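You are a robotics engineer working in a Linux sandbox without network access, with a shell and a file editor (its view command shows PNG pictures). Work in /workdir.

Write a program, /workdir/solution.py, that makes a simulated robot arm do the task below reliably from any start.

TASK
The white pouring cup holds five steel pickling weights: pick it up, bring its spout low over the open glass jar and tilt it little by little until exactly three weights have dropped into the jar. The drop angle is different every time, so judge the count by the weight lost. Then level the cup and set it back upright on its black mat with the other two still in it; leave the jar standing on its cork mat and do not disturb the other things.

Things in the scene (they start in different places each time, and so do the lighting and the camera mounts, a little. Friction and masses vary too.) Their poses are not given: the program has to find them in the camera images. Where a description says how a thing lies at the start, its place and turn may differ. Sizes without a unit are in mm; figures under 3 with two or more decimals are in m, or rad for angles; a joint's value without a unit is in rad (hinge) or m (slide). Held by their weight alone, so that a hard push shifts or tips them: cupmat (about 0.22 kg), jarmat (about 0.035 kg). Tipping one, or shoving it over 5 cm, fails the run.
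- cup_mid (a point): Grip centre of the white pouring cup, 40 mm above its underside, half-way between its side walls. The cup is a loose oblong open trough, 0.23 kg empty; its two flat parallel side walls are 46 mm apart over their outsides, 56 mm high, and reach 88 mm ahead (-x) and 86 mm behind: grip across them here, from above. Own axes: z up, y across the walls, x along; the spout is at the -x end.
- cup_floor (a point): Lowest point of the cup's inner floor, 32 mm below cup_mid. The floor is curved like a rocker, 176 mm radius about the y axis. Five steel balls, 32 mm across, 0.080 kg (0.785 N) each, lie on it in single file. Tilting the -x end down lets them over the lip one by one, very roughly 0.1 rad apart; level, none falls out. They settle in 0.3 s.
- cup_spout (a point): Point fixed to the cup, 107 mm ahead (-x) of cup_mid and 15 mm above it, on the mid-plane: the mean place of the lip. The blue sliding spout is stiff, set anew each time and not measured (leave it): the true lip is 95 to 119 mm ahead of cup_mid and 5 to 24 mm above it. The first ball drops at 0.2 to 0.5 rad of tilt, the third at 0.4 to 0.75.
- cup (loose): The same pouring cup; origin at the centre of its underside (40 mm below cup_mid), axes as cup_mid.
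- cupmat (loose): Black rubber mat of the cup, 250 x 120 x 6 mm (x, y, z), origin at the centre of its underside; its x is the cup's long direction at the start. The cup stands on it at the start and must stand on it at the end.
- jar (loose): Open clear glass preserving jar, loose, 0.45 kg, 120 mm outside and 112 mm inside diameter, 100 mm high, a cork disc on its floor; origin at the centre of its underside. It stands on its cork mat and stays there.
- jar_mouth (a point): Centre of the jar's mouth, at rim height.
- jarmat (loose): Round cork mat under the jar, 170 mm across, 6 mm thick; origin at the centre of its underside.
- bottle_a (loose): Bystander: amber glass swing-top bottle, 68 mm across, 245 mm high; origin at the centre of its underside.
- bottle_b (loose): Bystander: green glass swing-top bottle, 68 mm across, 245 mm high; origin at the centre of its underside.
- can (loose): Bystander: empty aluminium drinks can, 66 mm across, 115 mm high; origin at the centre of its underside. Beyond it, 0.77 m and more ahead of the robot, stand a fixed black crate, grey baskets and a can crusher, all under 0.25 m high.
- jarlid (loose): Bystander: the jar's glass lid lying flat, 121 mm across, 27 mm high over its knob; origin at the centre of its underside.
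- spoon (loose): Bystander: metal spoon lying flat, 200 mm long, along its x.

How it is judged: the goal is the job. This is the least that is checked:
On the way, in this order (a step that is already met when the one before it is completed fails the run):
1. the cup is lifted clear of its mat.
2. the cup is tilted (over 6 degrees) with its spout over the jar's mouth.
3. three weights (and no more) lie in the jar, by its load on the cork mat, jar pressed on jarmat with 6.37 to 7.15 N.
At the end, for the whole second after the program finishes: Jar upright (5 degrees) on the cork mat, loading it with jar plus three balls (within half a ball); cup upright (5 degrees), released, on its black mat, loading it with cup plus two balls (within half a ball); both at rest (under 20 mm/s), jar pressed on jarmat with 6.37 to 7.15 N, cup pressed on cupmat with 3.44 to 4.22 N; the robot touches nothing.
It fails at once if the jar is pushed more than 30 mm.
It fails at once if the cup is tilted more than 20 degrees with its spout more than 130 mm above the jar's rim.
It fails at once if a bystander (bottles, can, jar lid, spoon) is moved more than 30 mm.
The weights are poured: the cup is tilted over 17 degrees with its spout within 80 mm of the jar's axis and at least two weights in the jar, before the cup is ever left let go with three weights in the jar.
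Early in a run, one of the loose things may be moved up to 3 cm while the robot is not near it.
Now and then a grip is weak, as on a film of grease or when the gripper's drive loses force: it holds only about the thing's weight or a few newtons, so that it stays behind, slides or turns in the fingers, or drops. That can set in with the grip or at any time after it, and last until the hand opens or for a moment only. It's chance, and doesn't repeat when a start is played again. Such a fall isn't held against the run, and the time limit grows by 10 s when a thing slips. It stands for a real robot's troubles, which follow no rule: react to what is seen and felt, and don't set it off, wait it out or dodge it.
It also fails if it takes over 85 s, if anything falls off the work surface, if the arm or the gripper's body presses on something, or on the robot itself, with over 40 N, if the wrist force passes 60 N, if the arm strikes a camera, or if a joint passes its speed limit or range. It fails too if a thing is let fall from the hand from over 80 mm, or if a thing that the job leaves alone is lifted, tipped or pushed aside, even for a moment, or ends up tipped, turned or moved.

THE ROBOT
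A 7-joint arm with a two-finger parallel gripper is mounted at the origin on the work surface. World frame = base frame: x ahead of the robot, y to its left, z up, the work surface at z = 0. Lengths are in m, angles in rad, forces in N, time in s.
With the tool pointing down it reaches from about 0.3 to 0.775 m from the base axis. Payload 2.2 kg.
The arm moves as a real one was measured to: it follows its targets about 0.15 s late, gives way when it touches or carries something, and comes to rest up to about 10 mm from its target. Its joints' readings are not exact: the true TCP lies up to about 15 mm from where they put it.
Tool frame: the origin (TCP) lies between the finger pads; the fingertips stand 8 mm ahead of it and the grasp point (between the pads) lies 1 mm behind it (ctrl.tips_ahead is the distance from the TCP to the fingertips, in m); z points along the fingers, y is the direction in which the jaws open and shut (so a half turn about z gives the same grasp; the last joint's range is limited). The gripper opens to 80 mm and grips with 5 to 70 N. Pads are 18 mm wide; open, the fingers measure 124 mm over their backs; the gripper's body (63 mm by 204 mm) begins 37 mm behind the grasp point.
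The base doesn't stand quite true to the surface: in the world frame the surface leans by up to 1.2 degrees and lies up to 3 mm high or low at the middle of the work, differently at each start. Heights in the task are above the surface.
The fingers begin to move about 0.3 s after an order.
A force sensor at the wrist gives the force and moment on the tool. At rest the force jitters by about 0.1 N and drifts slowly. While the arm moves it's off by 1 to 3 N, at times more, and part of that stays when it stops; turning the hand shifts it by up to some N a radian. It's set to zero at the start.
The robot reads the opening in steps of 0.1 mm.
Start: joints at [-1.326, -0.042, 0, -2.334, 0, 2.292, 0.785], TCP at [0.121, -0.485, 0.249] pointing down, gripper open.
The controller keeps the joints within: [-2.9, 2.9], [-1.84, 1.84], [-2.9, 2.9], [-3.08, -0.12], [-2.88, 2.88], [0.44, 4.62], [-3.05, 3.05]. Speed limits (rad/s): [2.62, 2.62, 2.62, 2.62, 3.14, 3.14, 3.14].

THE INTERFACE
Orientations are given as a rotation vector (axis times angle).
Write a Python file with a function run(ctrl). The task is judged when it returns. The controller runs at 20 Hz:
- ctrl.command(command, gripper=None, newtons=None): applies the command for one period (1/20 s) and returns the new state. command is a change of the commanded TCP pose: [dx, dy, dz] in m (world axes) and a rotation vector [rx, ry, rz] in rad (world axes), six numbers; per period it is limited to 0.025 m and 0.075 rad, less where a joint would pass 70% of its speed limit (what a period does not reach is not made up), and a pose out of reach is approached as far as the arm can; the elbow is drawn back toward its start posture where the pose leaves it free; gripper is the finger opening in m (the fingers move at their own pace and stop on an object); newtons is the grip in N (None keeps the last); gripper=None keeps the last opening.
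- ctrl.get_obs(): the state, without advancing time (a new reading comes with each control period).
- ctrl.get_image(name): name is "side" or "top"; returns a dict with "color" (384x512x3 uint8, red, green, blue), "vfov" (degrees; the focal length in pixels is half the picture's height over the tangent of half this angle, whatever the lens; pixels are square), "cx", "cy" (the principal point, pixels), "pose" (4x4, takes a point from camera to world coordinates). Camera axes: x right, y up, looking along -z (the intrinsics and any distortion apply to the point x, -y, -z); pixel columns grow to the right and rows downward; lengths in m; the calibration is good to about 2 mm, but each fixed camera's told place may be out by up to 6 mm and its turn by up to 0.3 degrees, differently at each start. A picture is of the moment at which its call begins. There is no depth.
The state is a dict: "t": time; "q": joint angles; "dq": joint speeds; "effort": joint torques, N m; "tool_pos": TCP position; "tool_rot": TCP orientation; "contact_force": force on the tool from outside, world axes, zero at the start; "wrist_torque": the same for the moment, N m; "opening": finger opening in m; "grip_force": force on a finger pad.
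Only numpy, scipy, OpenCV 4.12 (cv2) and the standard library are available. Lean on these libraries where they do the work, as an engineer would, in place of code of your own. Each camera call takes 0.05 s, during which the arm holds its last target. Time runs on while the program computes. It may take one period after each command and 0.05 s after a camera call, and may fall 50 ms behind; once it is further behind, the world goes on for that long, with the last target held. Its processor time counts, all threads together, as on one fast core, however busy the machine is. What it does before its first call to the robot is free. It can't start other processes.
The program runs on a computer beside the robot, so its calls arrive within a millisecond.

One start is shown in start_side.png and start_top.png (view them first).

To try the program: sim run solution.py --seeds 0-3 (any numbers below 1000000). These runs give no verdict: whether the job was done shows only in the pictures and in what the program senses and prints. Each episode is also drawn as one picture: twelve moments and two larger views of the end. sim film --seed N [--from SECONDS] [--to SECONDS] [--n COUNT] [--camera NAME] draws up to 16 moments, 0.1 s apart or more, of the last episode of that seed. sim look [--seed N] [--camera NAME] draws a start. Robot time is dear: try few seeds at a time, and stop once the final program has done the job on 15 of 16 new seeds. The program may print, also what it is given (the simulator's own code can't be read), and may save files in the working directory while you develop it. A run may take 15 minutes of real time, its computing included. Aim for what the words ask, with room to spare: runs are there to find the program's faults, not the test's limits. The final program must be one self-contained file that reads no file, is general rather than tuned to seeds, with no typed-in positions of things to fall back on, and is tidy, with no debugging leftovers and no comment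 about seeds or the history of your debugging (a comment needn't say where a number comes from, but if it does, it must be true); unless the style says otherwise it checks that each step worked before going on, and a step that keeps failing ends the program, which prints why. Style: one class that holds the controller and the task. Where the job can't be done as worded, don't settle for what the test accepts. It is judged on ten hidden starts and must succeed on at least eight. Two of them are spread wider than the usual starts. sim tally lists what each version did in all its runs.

View /workdir/start_side.png

View /workdir/start_top.png

```bash
cd /workdir; ls -la; sim --help; sim run --help; sim look --help; sim film --help; nproc; python3 -c "import cv2,scipy,numpy;print(cv2.__version__,scipy.__version__,numpy.__version__)"
```

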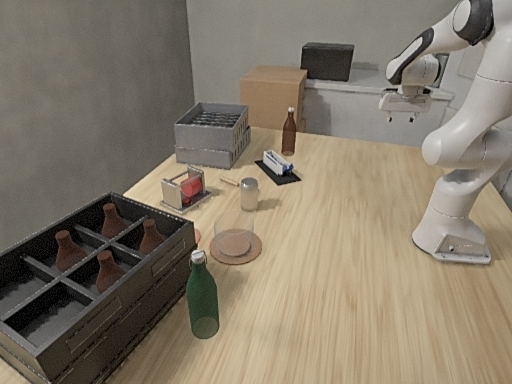

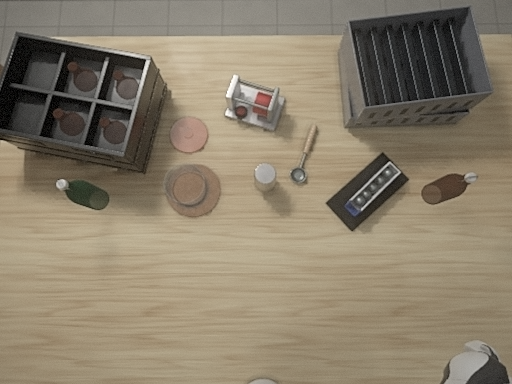

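```text
total 560
drwxr-xr-x  3 agent agent   4096 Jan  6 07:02 .
drwxr-xr-x 23 root  root    4096 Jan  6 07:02 ..
drwxr-xr-x  2 agent agent   4096 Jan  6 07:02 pics
-rw-r--r--  1 agent agent 287753 Jan  1  1970 start_side.png
-rw-r--r--  1 agent agent 266717 Jan  1  1970 start_top.png
usage: sim [-h] {run,look,film,tally} ...

positional arguments:
  {run,look,film,tally}

options:
  -h, --help            show this help message and exit
usage: sim run [-h] [--seeds SEEDS] [--film] program

positional arguments:
  program

options:
  -h, --help     show this help message and exit
  --seeds SEEDS
  --film
usage: sim look [-h] [--seed SEED] [--camera CAMERA]

options:
  -h, --help       show this help message and exit
  --seed SEED
  --camera CAMERA
usage: sim film [-h] [--seed SEED] [--from START] [--to STOP] [--n N]
                [--camera CAMERA]

options:
  -h, --help       show this help message and exit
  --seed SEED
  --from START
  --to STOP
  --n N
  --camera CAMERA
4
4.12.0 1.16.1 2.3.5
```

```bash
cd /workdir; mkdir -p data; cat > cap.py <<'E'
import numpy as np, pickle, os, time
def run(ctrl):
    o=ctrl.get_obs()
    d={'obs':o}
    for n in ('top','side'):
        d[n]=[ctrl.get_image(n) for _ in range(4)]
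    k=len(os.listdir('/workdir/data'))
    pickle.dump(d,open('/workdir/data/c%03d.pkl'%k,'wb'))
    print(k,o)
    for n in ('top','side'):
        print({a:b for a,b in d[n][0].items() if a!='color'})
    print([a for a in dir(ctrl) if not a.startswith('_')], ctrl.tips_ahead)
E
time sim run cap.py --seeds 0-1; ls pics data; sim look --seed 2; sim tally
```

```text
seed 0: ran (1.7 s)
  peaks (forces smoothed over 0.04 s; joint_speed as a share of its limit): {'wrist_N': 0.05, 'joint_speed': 0.0}
  printed:
    1 {'t': 0.0, 'q': array([-1.32610912e+00, -4.24087057e-02,  1.69911072e-04, -2.33640491e+00,
           -1.35125172e-08,  2.29234805e+00,  7.85417489e-01]), 'dq': array([-0.00134783, -0.00073556, -0.00121095, -0.00102831,  0.000381  ,
            0.00258054,  0.00012281]), 'effort': array([ -0.08562126, -26.79014226,  -0.11057131,  21.20034528,
             0.4700387 ,   2.4008306 ,   0.04890689]), 'tool_pos': array([ 0.12100446, -0.48427083,  0.24859219]), 'tool_rot': array([-2.47528744e+00,  1.93292929e+00,  2.04682845e-03]), 'contact_force': array([0., 0., 0.]), 'wrist_torque': array([-0.00266473, -0.00172365, -0.00400818]), 'grip_force': 0.0, 'opening': 0.08054599999999999}
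    {'vfov': 52.11850880318492, 'cx': 256.88808058476906, 'cy': 190.86726293379473, 'pose': array([[-0.02634689,  0.97971363, -0.19866316,  0.38807149],
           [-0.99956494, -0.02845484, -0.00776272, -0.00439734],
           [-0.01325817,  0.1983722 ,  0.98003709,  1.21064199],
           [ 0.        ,  0.        ,  0.        ,  1.        ]])}
    {'vfov': 62.727248236834, 'cx': 256.49481629391795, 'cy': 188.77782366341742, 'pose': array([[-0.9535728 ,  0.17188883, -0.24729164,  0.33262406],
           [-0.3008398 , -0.50565989,  0.80858116,  0.93395142],
           [ 0.0139406 ,  0.84543616,  0.53389452,  0.69996847],
           [ 0.        ,  0.        ,  0.        ,  1.        ]])}
    ['MotionError', 'command', 'get_image', 'get_obs', 'tips_ahead'] 0.008
seed 1: ran (1.7 s)
  peaks (forces smoothed over 0.04 s; joint_speed as a share of its limit): {'wrist_N': 0.05, 'joint_speed': 0.0}
  printed:
    0 {'t': 0.0, 'q': array([-1.32609812e+00, -4.24015359e-02,  1.02119398e-04, -2.33642000e+00,
            3.13203585e-06,  2.29238061e+00,  7.85395264e-01]), 'dq': array([-0.00115647, -0.00062397,  0.00127887,  0.00036751,  0.00047221,
            0.0009412 ,  0.00082718]), 'effort': array([  0.44063323, -26.95384125,   0.43170849,  21.12534049,
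             0.46895324,   2.38938532,   0.04795988]), 'tool_pos': array([ 0.12097758, -0.48427773,  0.24858497]), 'tool_rot': array([-2.47525380e+00,  1.93297589e+00,  2.02896543e-03]), 'contact_force': array([0., 0., 0.]), 'wrist_torque': array([ 0.00395531, -0.00904958,  0.00267741]), 'grip_force': 0.0, 'opening': 0.08054599999999999}
    {'vfov': 52.11850880318492, 'cx': 256.88808058476906, 'cy': 190.86726293379473, 'pose': array([[-0.04141658,  0.98096305, -0.18972657,  0.38966349],
           [-0.99912154, -0.04187646,  0.00158616,  0.02068418],
           [-0.00638911,  0.1896256 ,  0.98183569,  1.23341371],
           [ 0.        ,  0.        ,  0.        ,  1.        ]])}
    {'vfov': 62.727248236834, 'cx': 256.49481629391795, 'cy': 188.77782366341742, 'pose': array([[-0.96117975,  0.14569427, -0.23432171,  0.34325632],
           [-0.27591472, -0.51407724,  0.81215495,  0.9571254 ],
           [-0.00213314,  0.8452797 ,  0.53431983,  0.7057516 ],
           [ 0.        ,  0.        ,  0.        ,  1.        ]])}
    ['MotionError', 'command', 'get_image', 'get_obs', 'tips_ahead'] 0.008
2 run
data:
c000.pkl
c001.pkl

pics:
picture: /workdir/pics/look_1.png
version 1, cap.py: 2 runs, on seeds 0-1; peak wrist force 0 N, highest fall 0 mm, largest shift of a thing to be left alone 0 mm
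The program as it stands hasn't run.

real	0m6.796s
user	0m0.047s
sys	0m0.000s
```

View /workdir/pics/look_1.png

```bash
cd /workdir; ls -la pics; cat > v.py <<'E'
import pickle,cv2,numpy as np
d=pickle.load(open('data/c001.pkl','rb'))
for n in ('top','side'):
    a=np.mean([i['color'] for i in d[n]],0)
    print(np.std([i['color'].astype(float) for i in d[n]],0).mean())
    cv2.imwrite('/tmp/%s.png'%n,cv2.resize(a.astype(np.uint8)[...,::-1],None,fx=3,fy=3,interpolation=cv2.INTER_CUBIC))
E
python3 v.py
```

View /tmp/top.png

View /tmp/side.png

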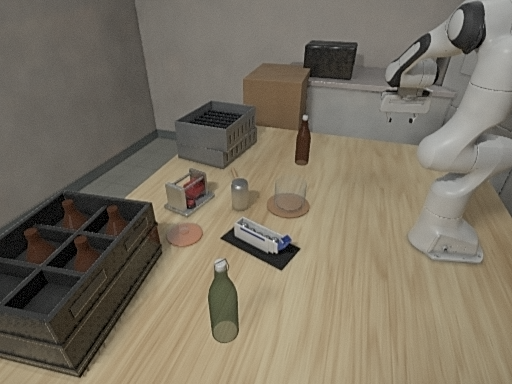

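```text
total 288
drwxr-xr-x 2 agent agent   4096 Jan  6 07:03 .
drwxr-xr-x 4 agent agent   4096 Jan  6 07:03 ..
-rw-r--r-- 1 agent agent 284065 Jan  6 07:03 look_1.png
1.8769954211054756
1.8144768469212538
```

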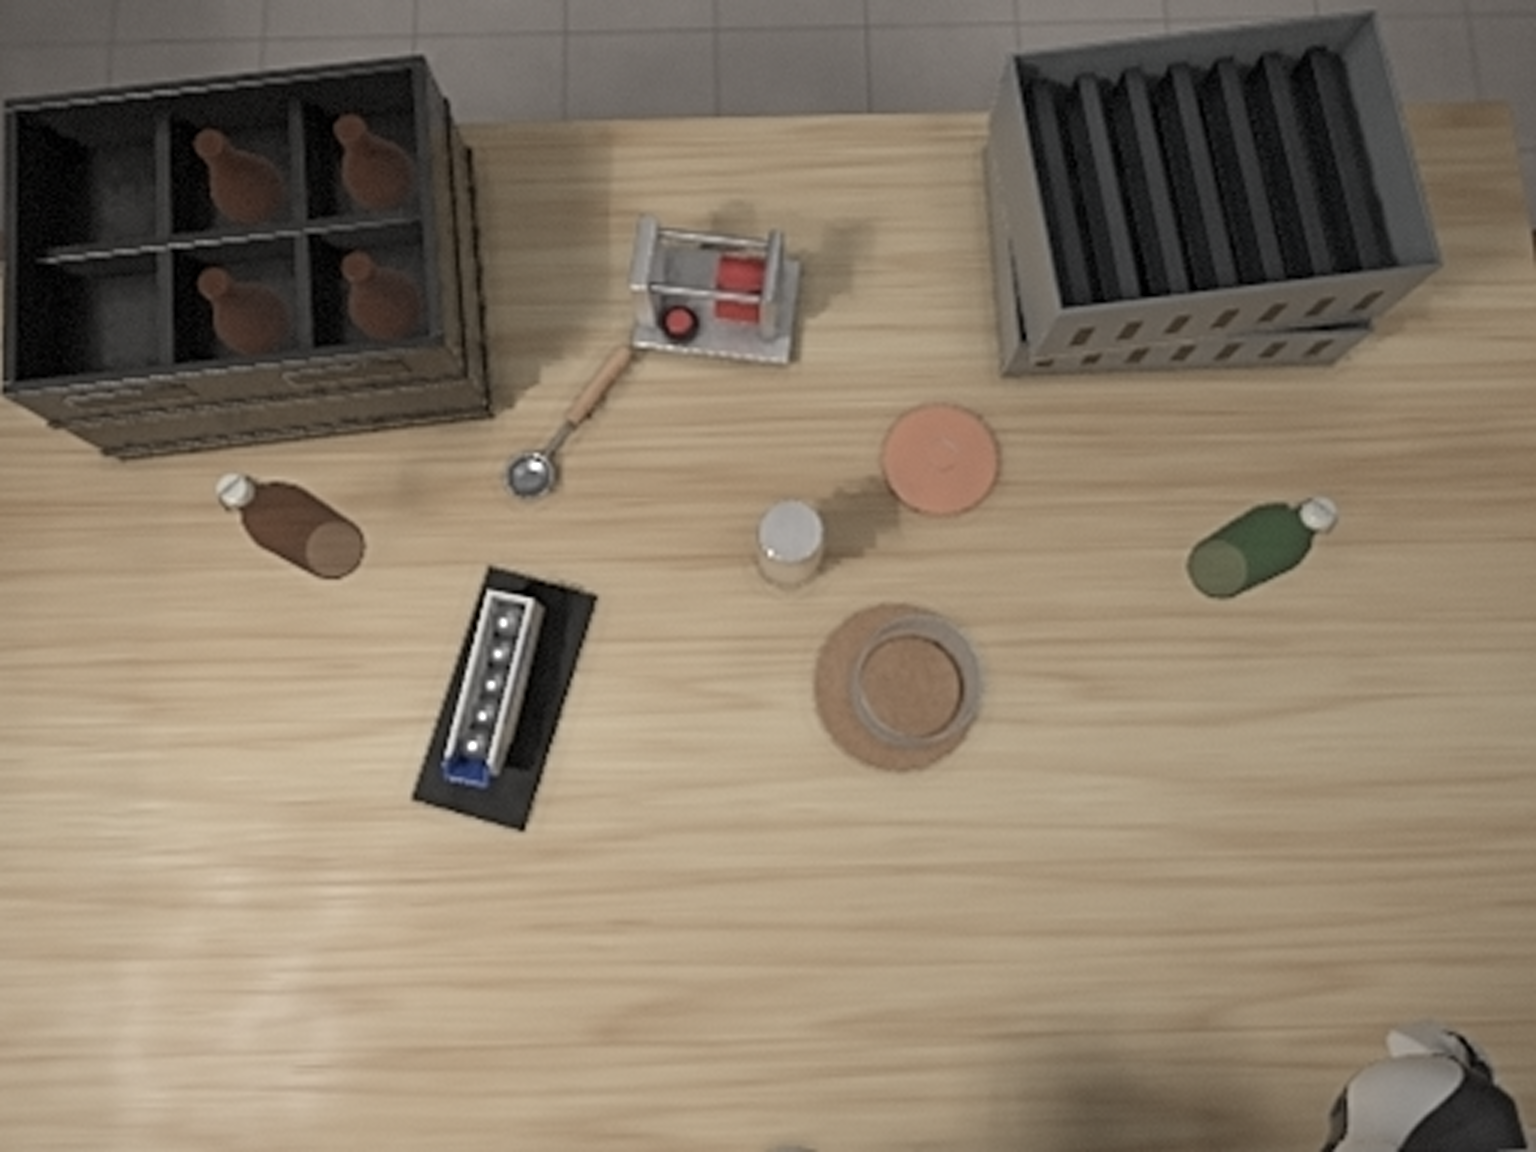

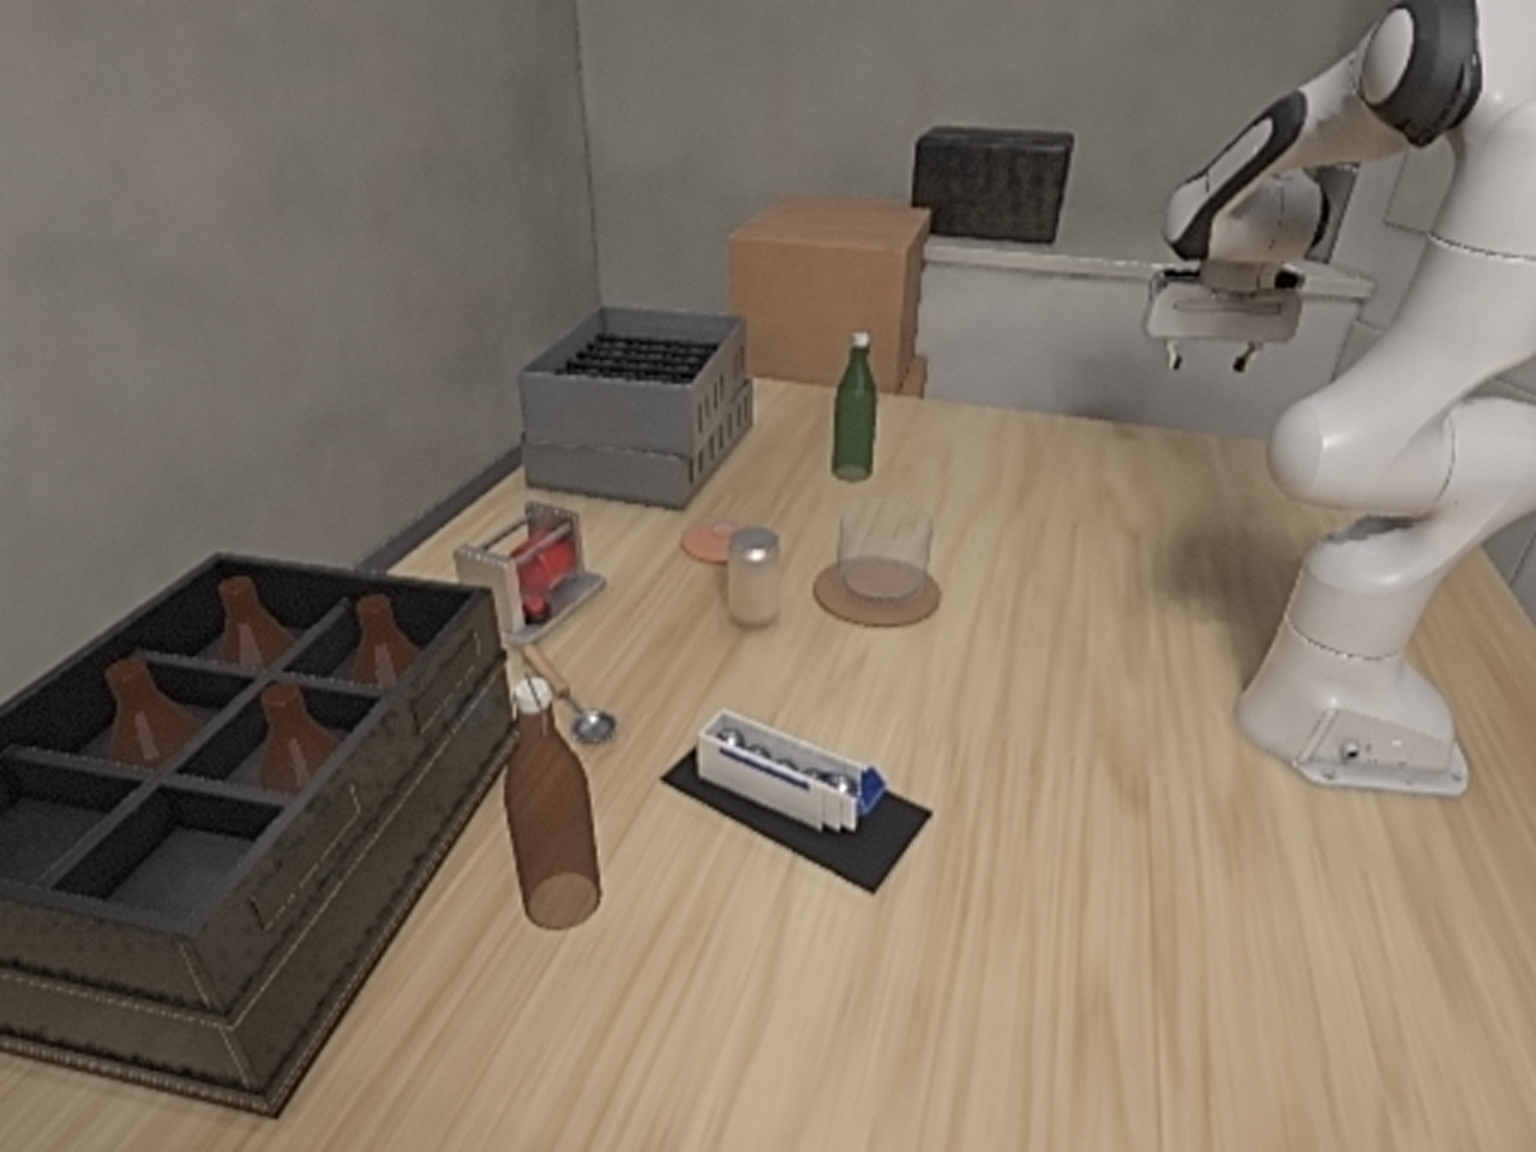

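```bash
cd /workdir; cat > cap.py <<'E'
import numpy as np, pickle, os, time
def run(ctrl):
    o=ctrl.get_obs()
    d={'obs':o}
    for n in ('top','side'):
        d[n]=[ctrl.get_image(n) for _ in range(3)]
    k='%.5f'%d['top'][0]['pose'][0,3]
    pickle.dump(d,open('/workdir/data/c%s.pkl'%k,'wb'))
    print(k)
E
mv data/c001.pkl data/s000.pkl; mv data/c000.pkl data/s001.pkl
sim run cap.py --seeds 2-21 > cap.log; python3 - <<'E'
import re,os
t=open('/workdir/cap.log').read()
for s,k in re.findall(r'seed (\d+):.*?printed:\s+(\S+)',t,re.S):
    os.rename('/workdir/data/c%s.pkl'%k,'/workdir/data/s%03d.pkl'%int(s))
import pickle,glob,cv2,numpy as np
fs=sorted(glob.glob('/workdir/data/s*.pkl'))
for n in ('top','side'):
    ims=[]
    for f in fs[:20]:
        d=pickle.load(open(f,'rb')); a=d[n][0]['color'][...,::-1].copy()
        a=a[40:320] if n=='top' else a[90:370]
        cv2.putText(a,f[-7:-4],(5,270),0,.7,(0,0,255),2); ims.append(a)
    cv2.imwrite('/tmp/%s.png'%n,np.vstack([np.hstack(ims[i:i+4]) for i in range(0,20,4)]))
E
ls data pics
```

View /tmp/top.png

View /tmp/side.png

```text
data:
s000.pkl
s001.pkl
s002.pkl
s003.pkl
s004.pkl
s005.pkl
s006.pkl
s007.pkl
s008.pkl
s009.pkl
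s010.pkl
s011.pkl
s012.pkl
s013.pkl
s014.pkl
s015.pkl
s016.pkl
s017.pkl
s018.pkl
s019.pkl
s020.pkl
s021.pkl

pics:
look_1.png
```

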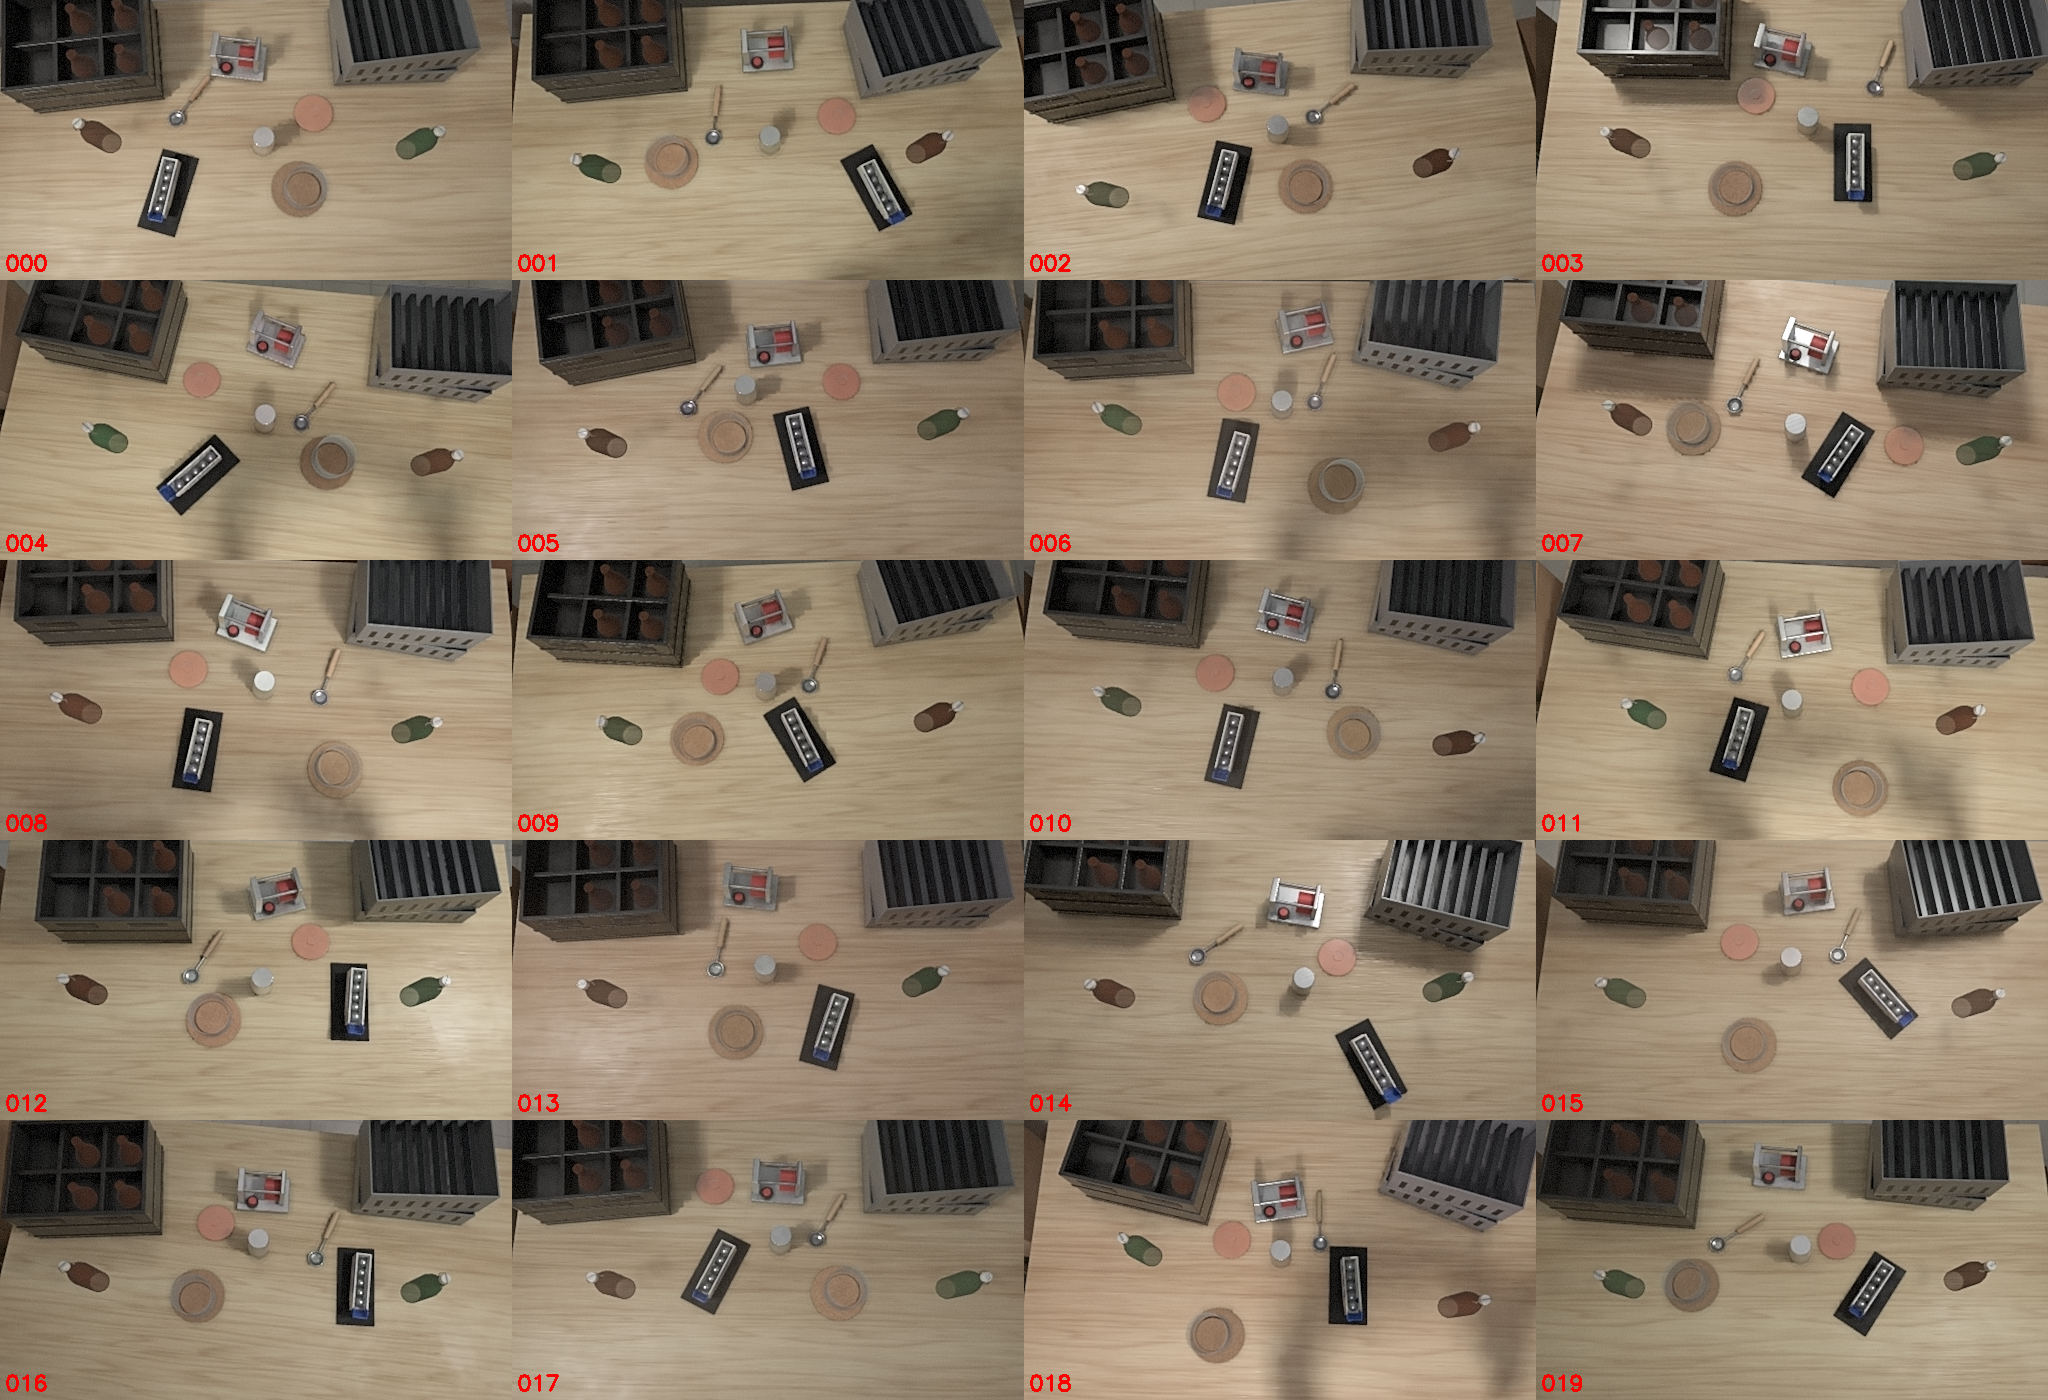

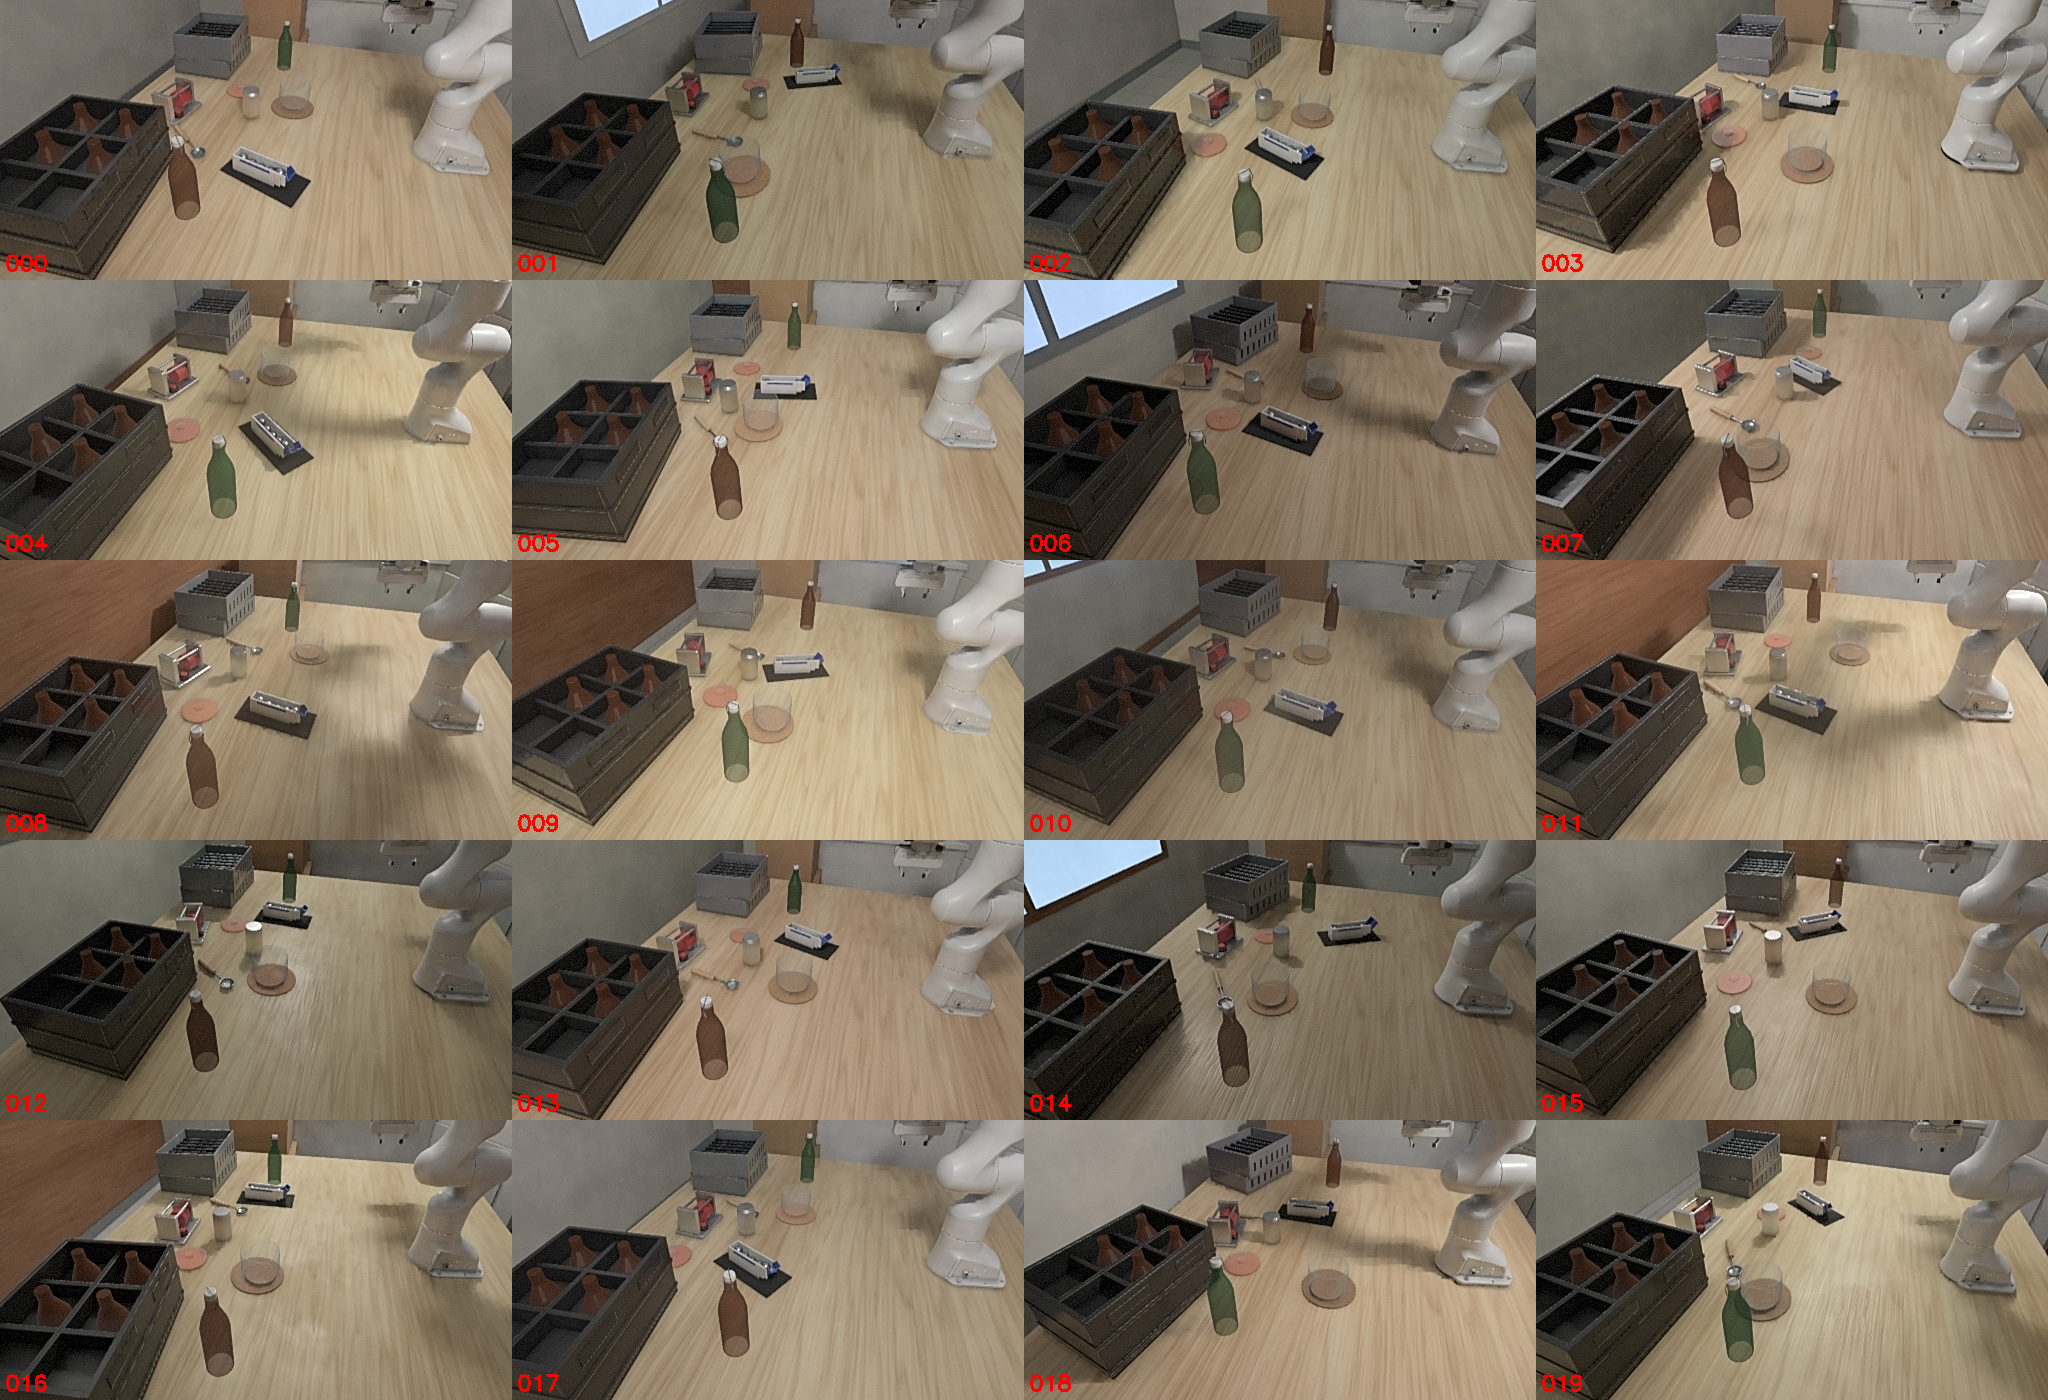

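```bash
cd /workdir; cat > lib0.py <<'E'
import pickle,cv2,numpy as np
def load(s):
    d=pickle.load(open('/workdir/data/s%03d.pkl'%s,'rb'))
    return d
def proj(c,P):
    T=c['pose'];p=(P-T[:3,3])@T[:3,:3];f=192/np.tan(np.radians(c['vfov'])/2)
    return np.stack([c['cx']+f*p[...,0]/-p[...,2],c['cy']-f*p[...,1]/-p[...,2]],-1)
def back(c,uv,z):
    T=c['pose'];f=192/np.tan(np.radians(c['vfov'])/2)
    d=T[:3,:3]@[(uv[0]-c['cx'])/f,-(uv[1]-c['cy'])/f,-1]
    return T[:3,3]+d*(z-T[2,3])/d[2]
E
cat > v.py <<'E'
from lib0 import *
J={0:(299,228),1:(159,201),4:(327,222),6:(312,245),7:(158,187),13:(223,231),15:(213,245),17:(326,212)}
C={0:(166,228),1:(367,227),4:(195,234),6:(211,223),7:(305,213),13:(319,227),15:(349,196),17:(203,190)}
for nm,D,z in(('jar',J,.01),('cup',C,.06)):
  ims=[]
  for s,uv in D.items():
    d=load(s);P=back(d['top'][0],uv,z);print(nm,s,P.round(3))
    for n in('top','side'):
        a=np.mean([i['color'] for i in d[n]],0).astype(np.uint8)[...,::-1]
        u=proj(d[n][0],np.array([P[0],P[1],.04]))
        ims.append(cv2.resize(cv2.getRectSubPix(a,(90,90),(round(u[0])+.5,round(u[1])+.5)),None,fx=5,fy=5,interpolation=cv2.INTER_CUBIC))
  cv2.imwrite('/tmp/%s.png'%nm,np.vstack([np.hstack(ims[i:i+4]) for i in range(0,16,4)]))
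E
python3 v.py
```

View /tmp/jar.png

View /tmp/cup.png

```text
jar 0 [ 0.512 -0.121  0.01 ]
jar 1 [0.607 0.329 0.01 ]
jar 4 [ 0.555 -0.199  0.01 ]
jar 6 [ 0.467 -0.166  0.01 ]
jar 7 [0.608 0.343 0.01 ]
jar 13 [0.503 0.128 0.01 ]
jar 15 [0.442 0.165 0.01 ]
jar 17 [ 0.551 -0.178  0.01 ]
cup 0 [0.518 0.275 0.06 ]
cup 1 [ 0.493 -0.305  0.06 ]
cup 4 [0.475 0.201 0.06 ]
cup 6 [0.527 0.14  0.06 ]
cup 7 [ 0.567 -0.12   0.06 ]
cup 13 [ 0.508 -0.164  0.06 ]
cup 15 [ 0.592 -0.247  0.06 ]
cup 17 [0.606 0.198 0.06 ]
```

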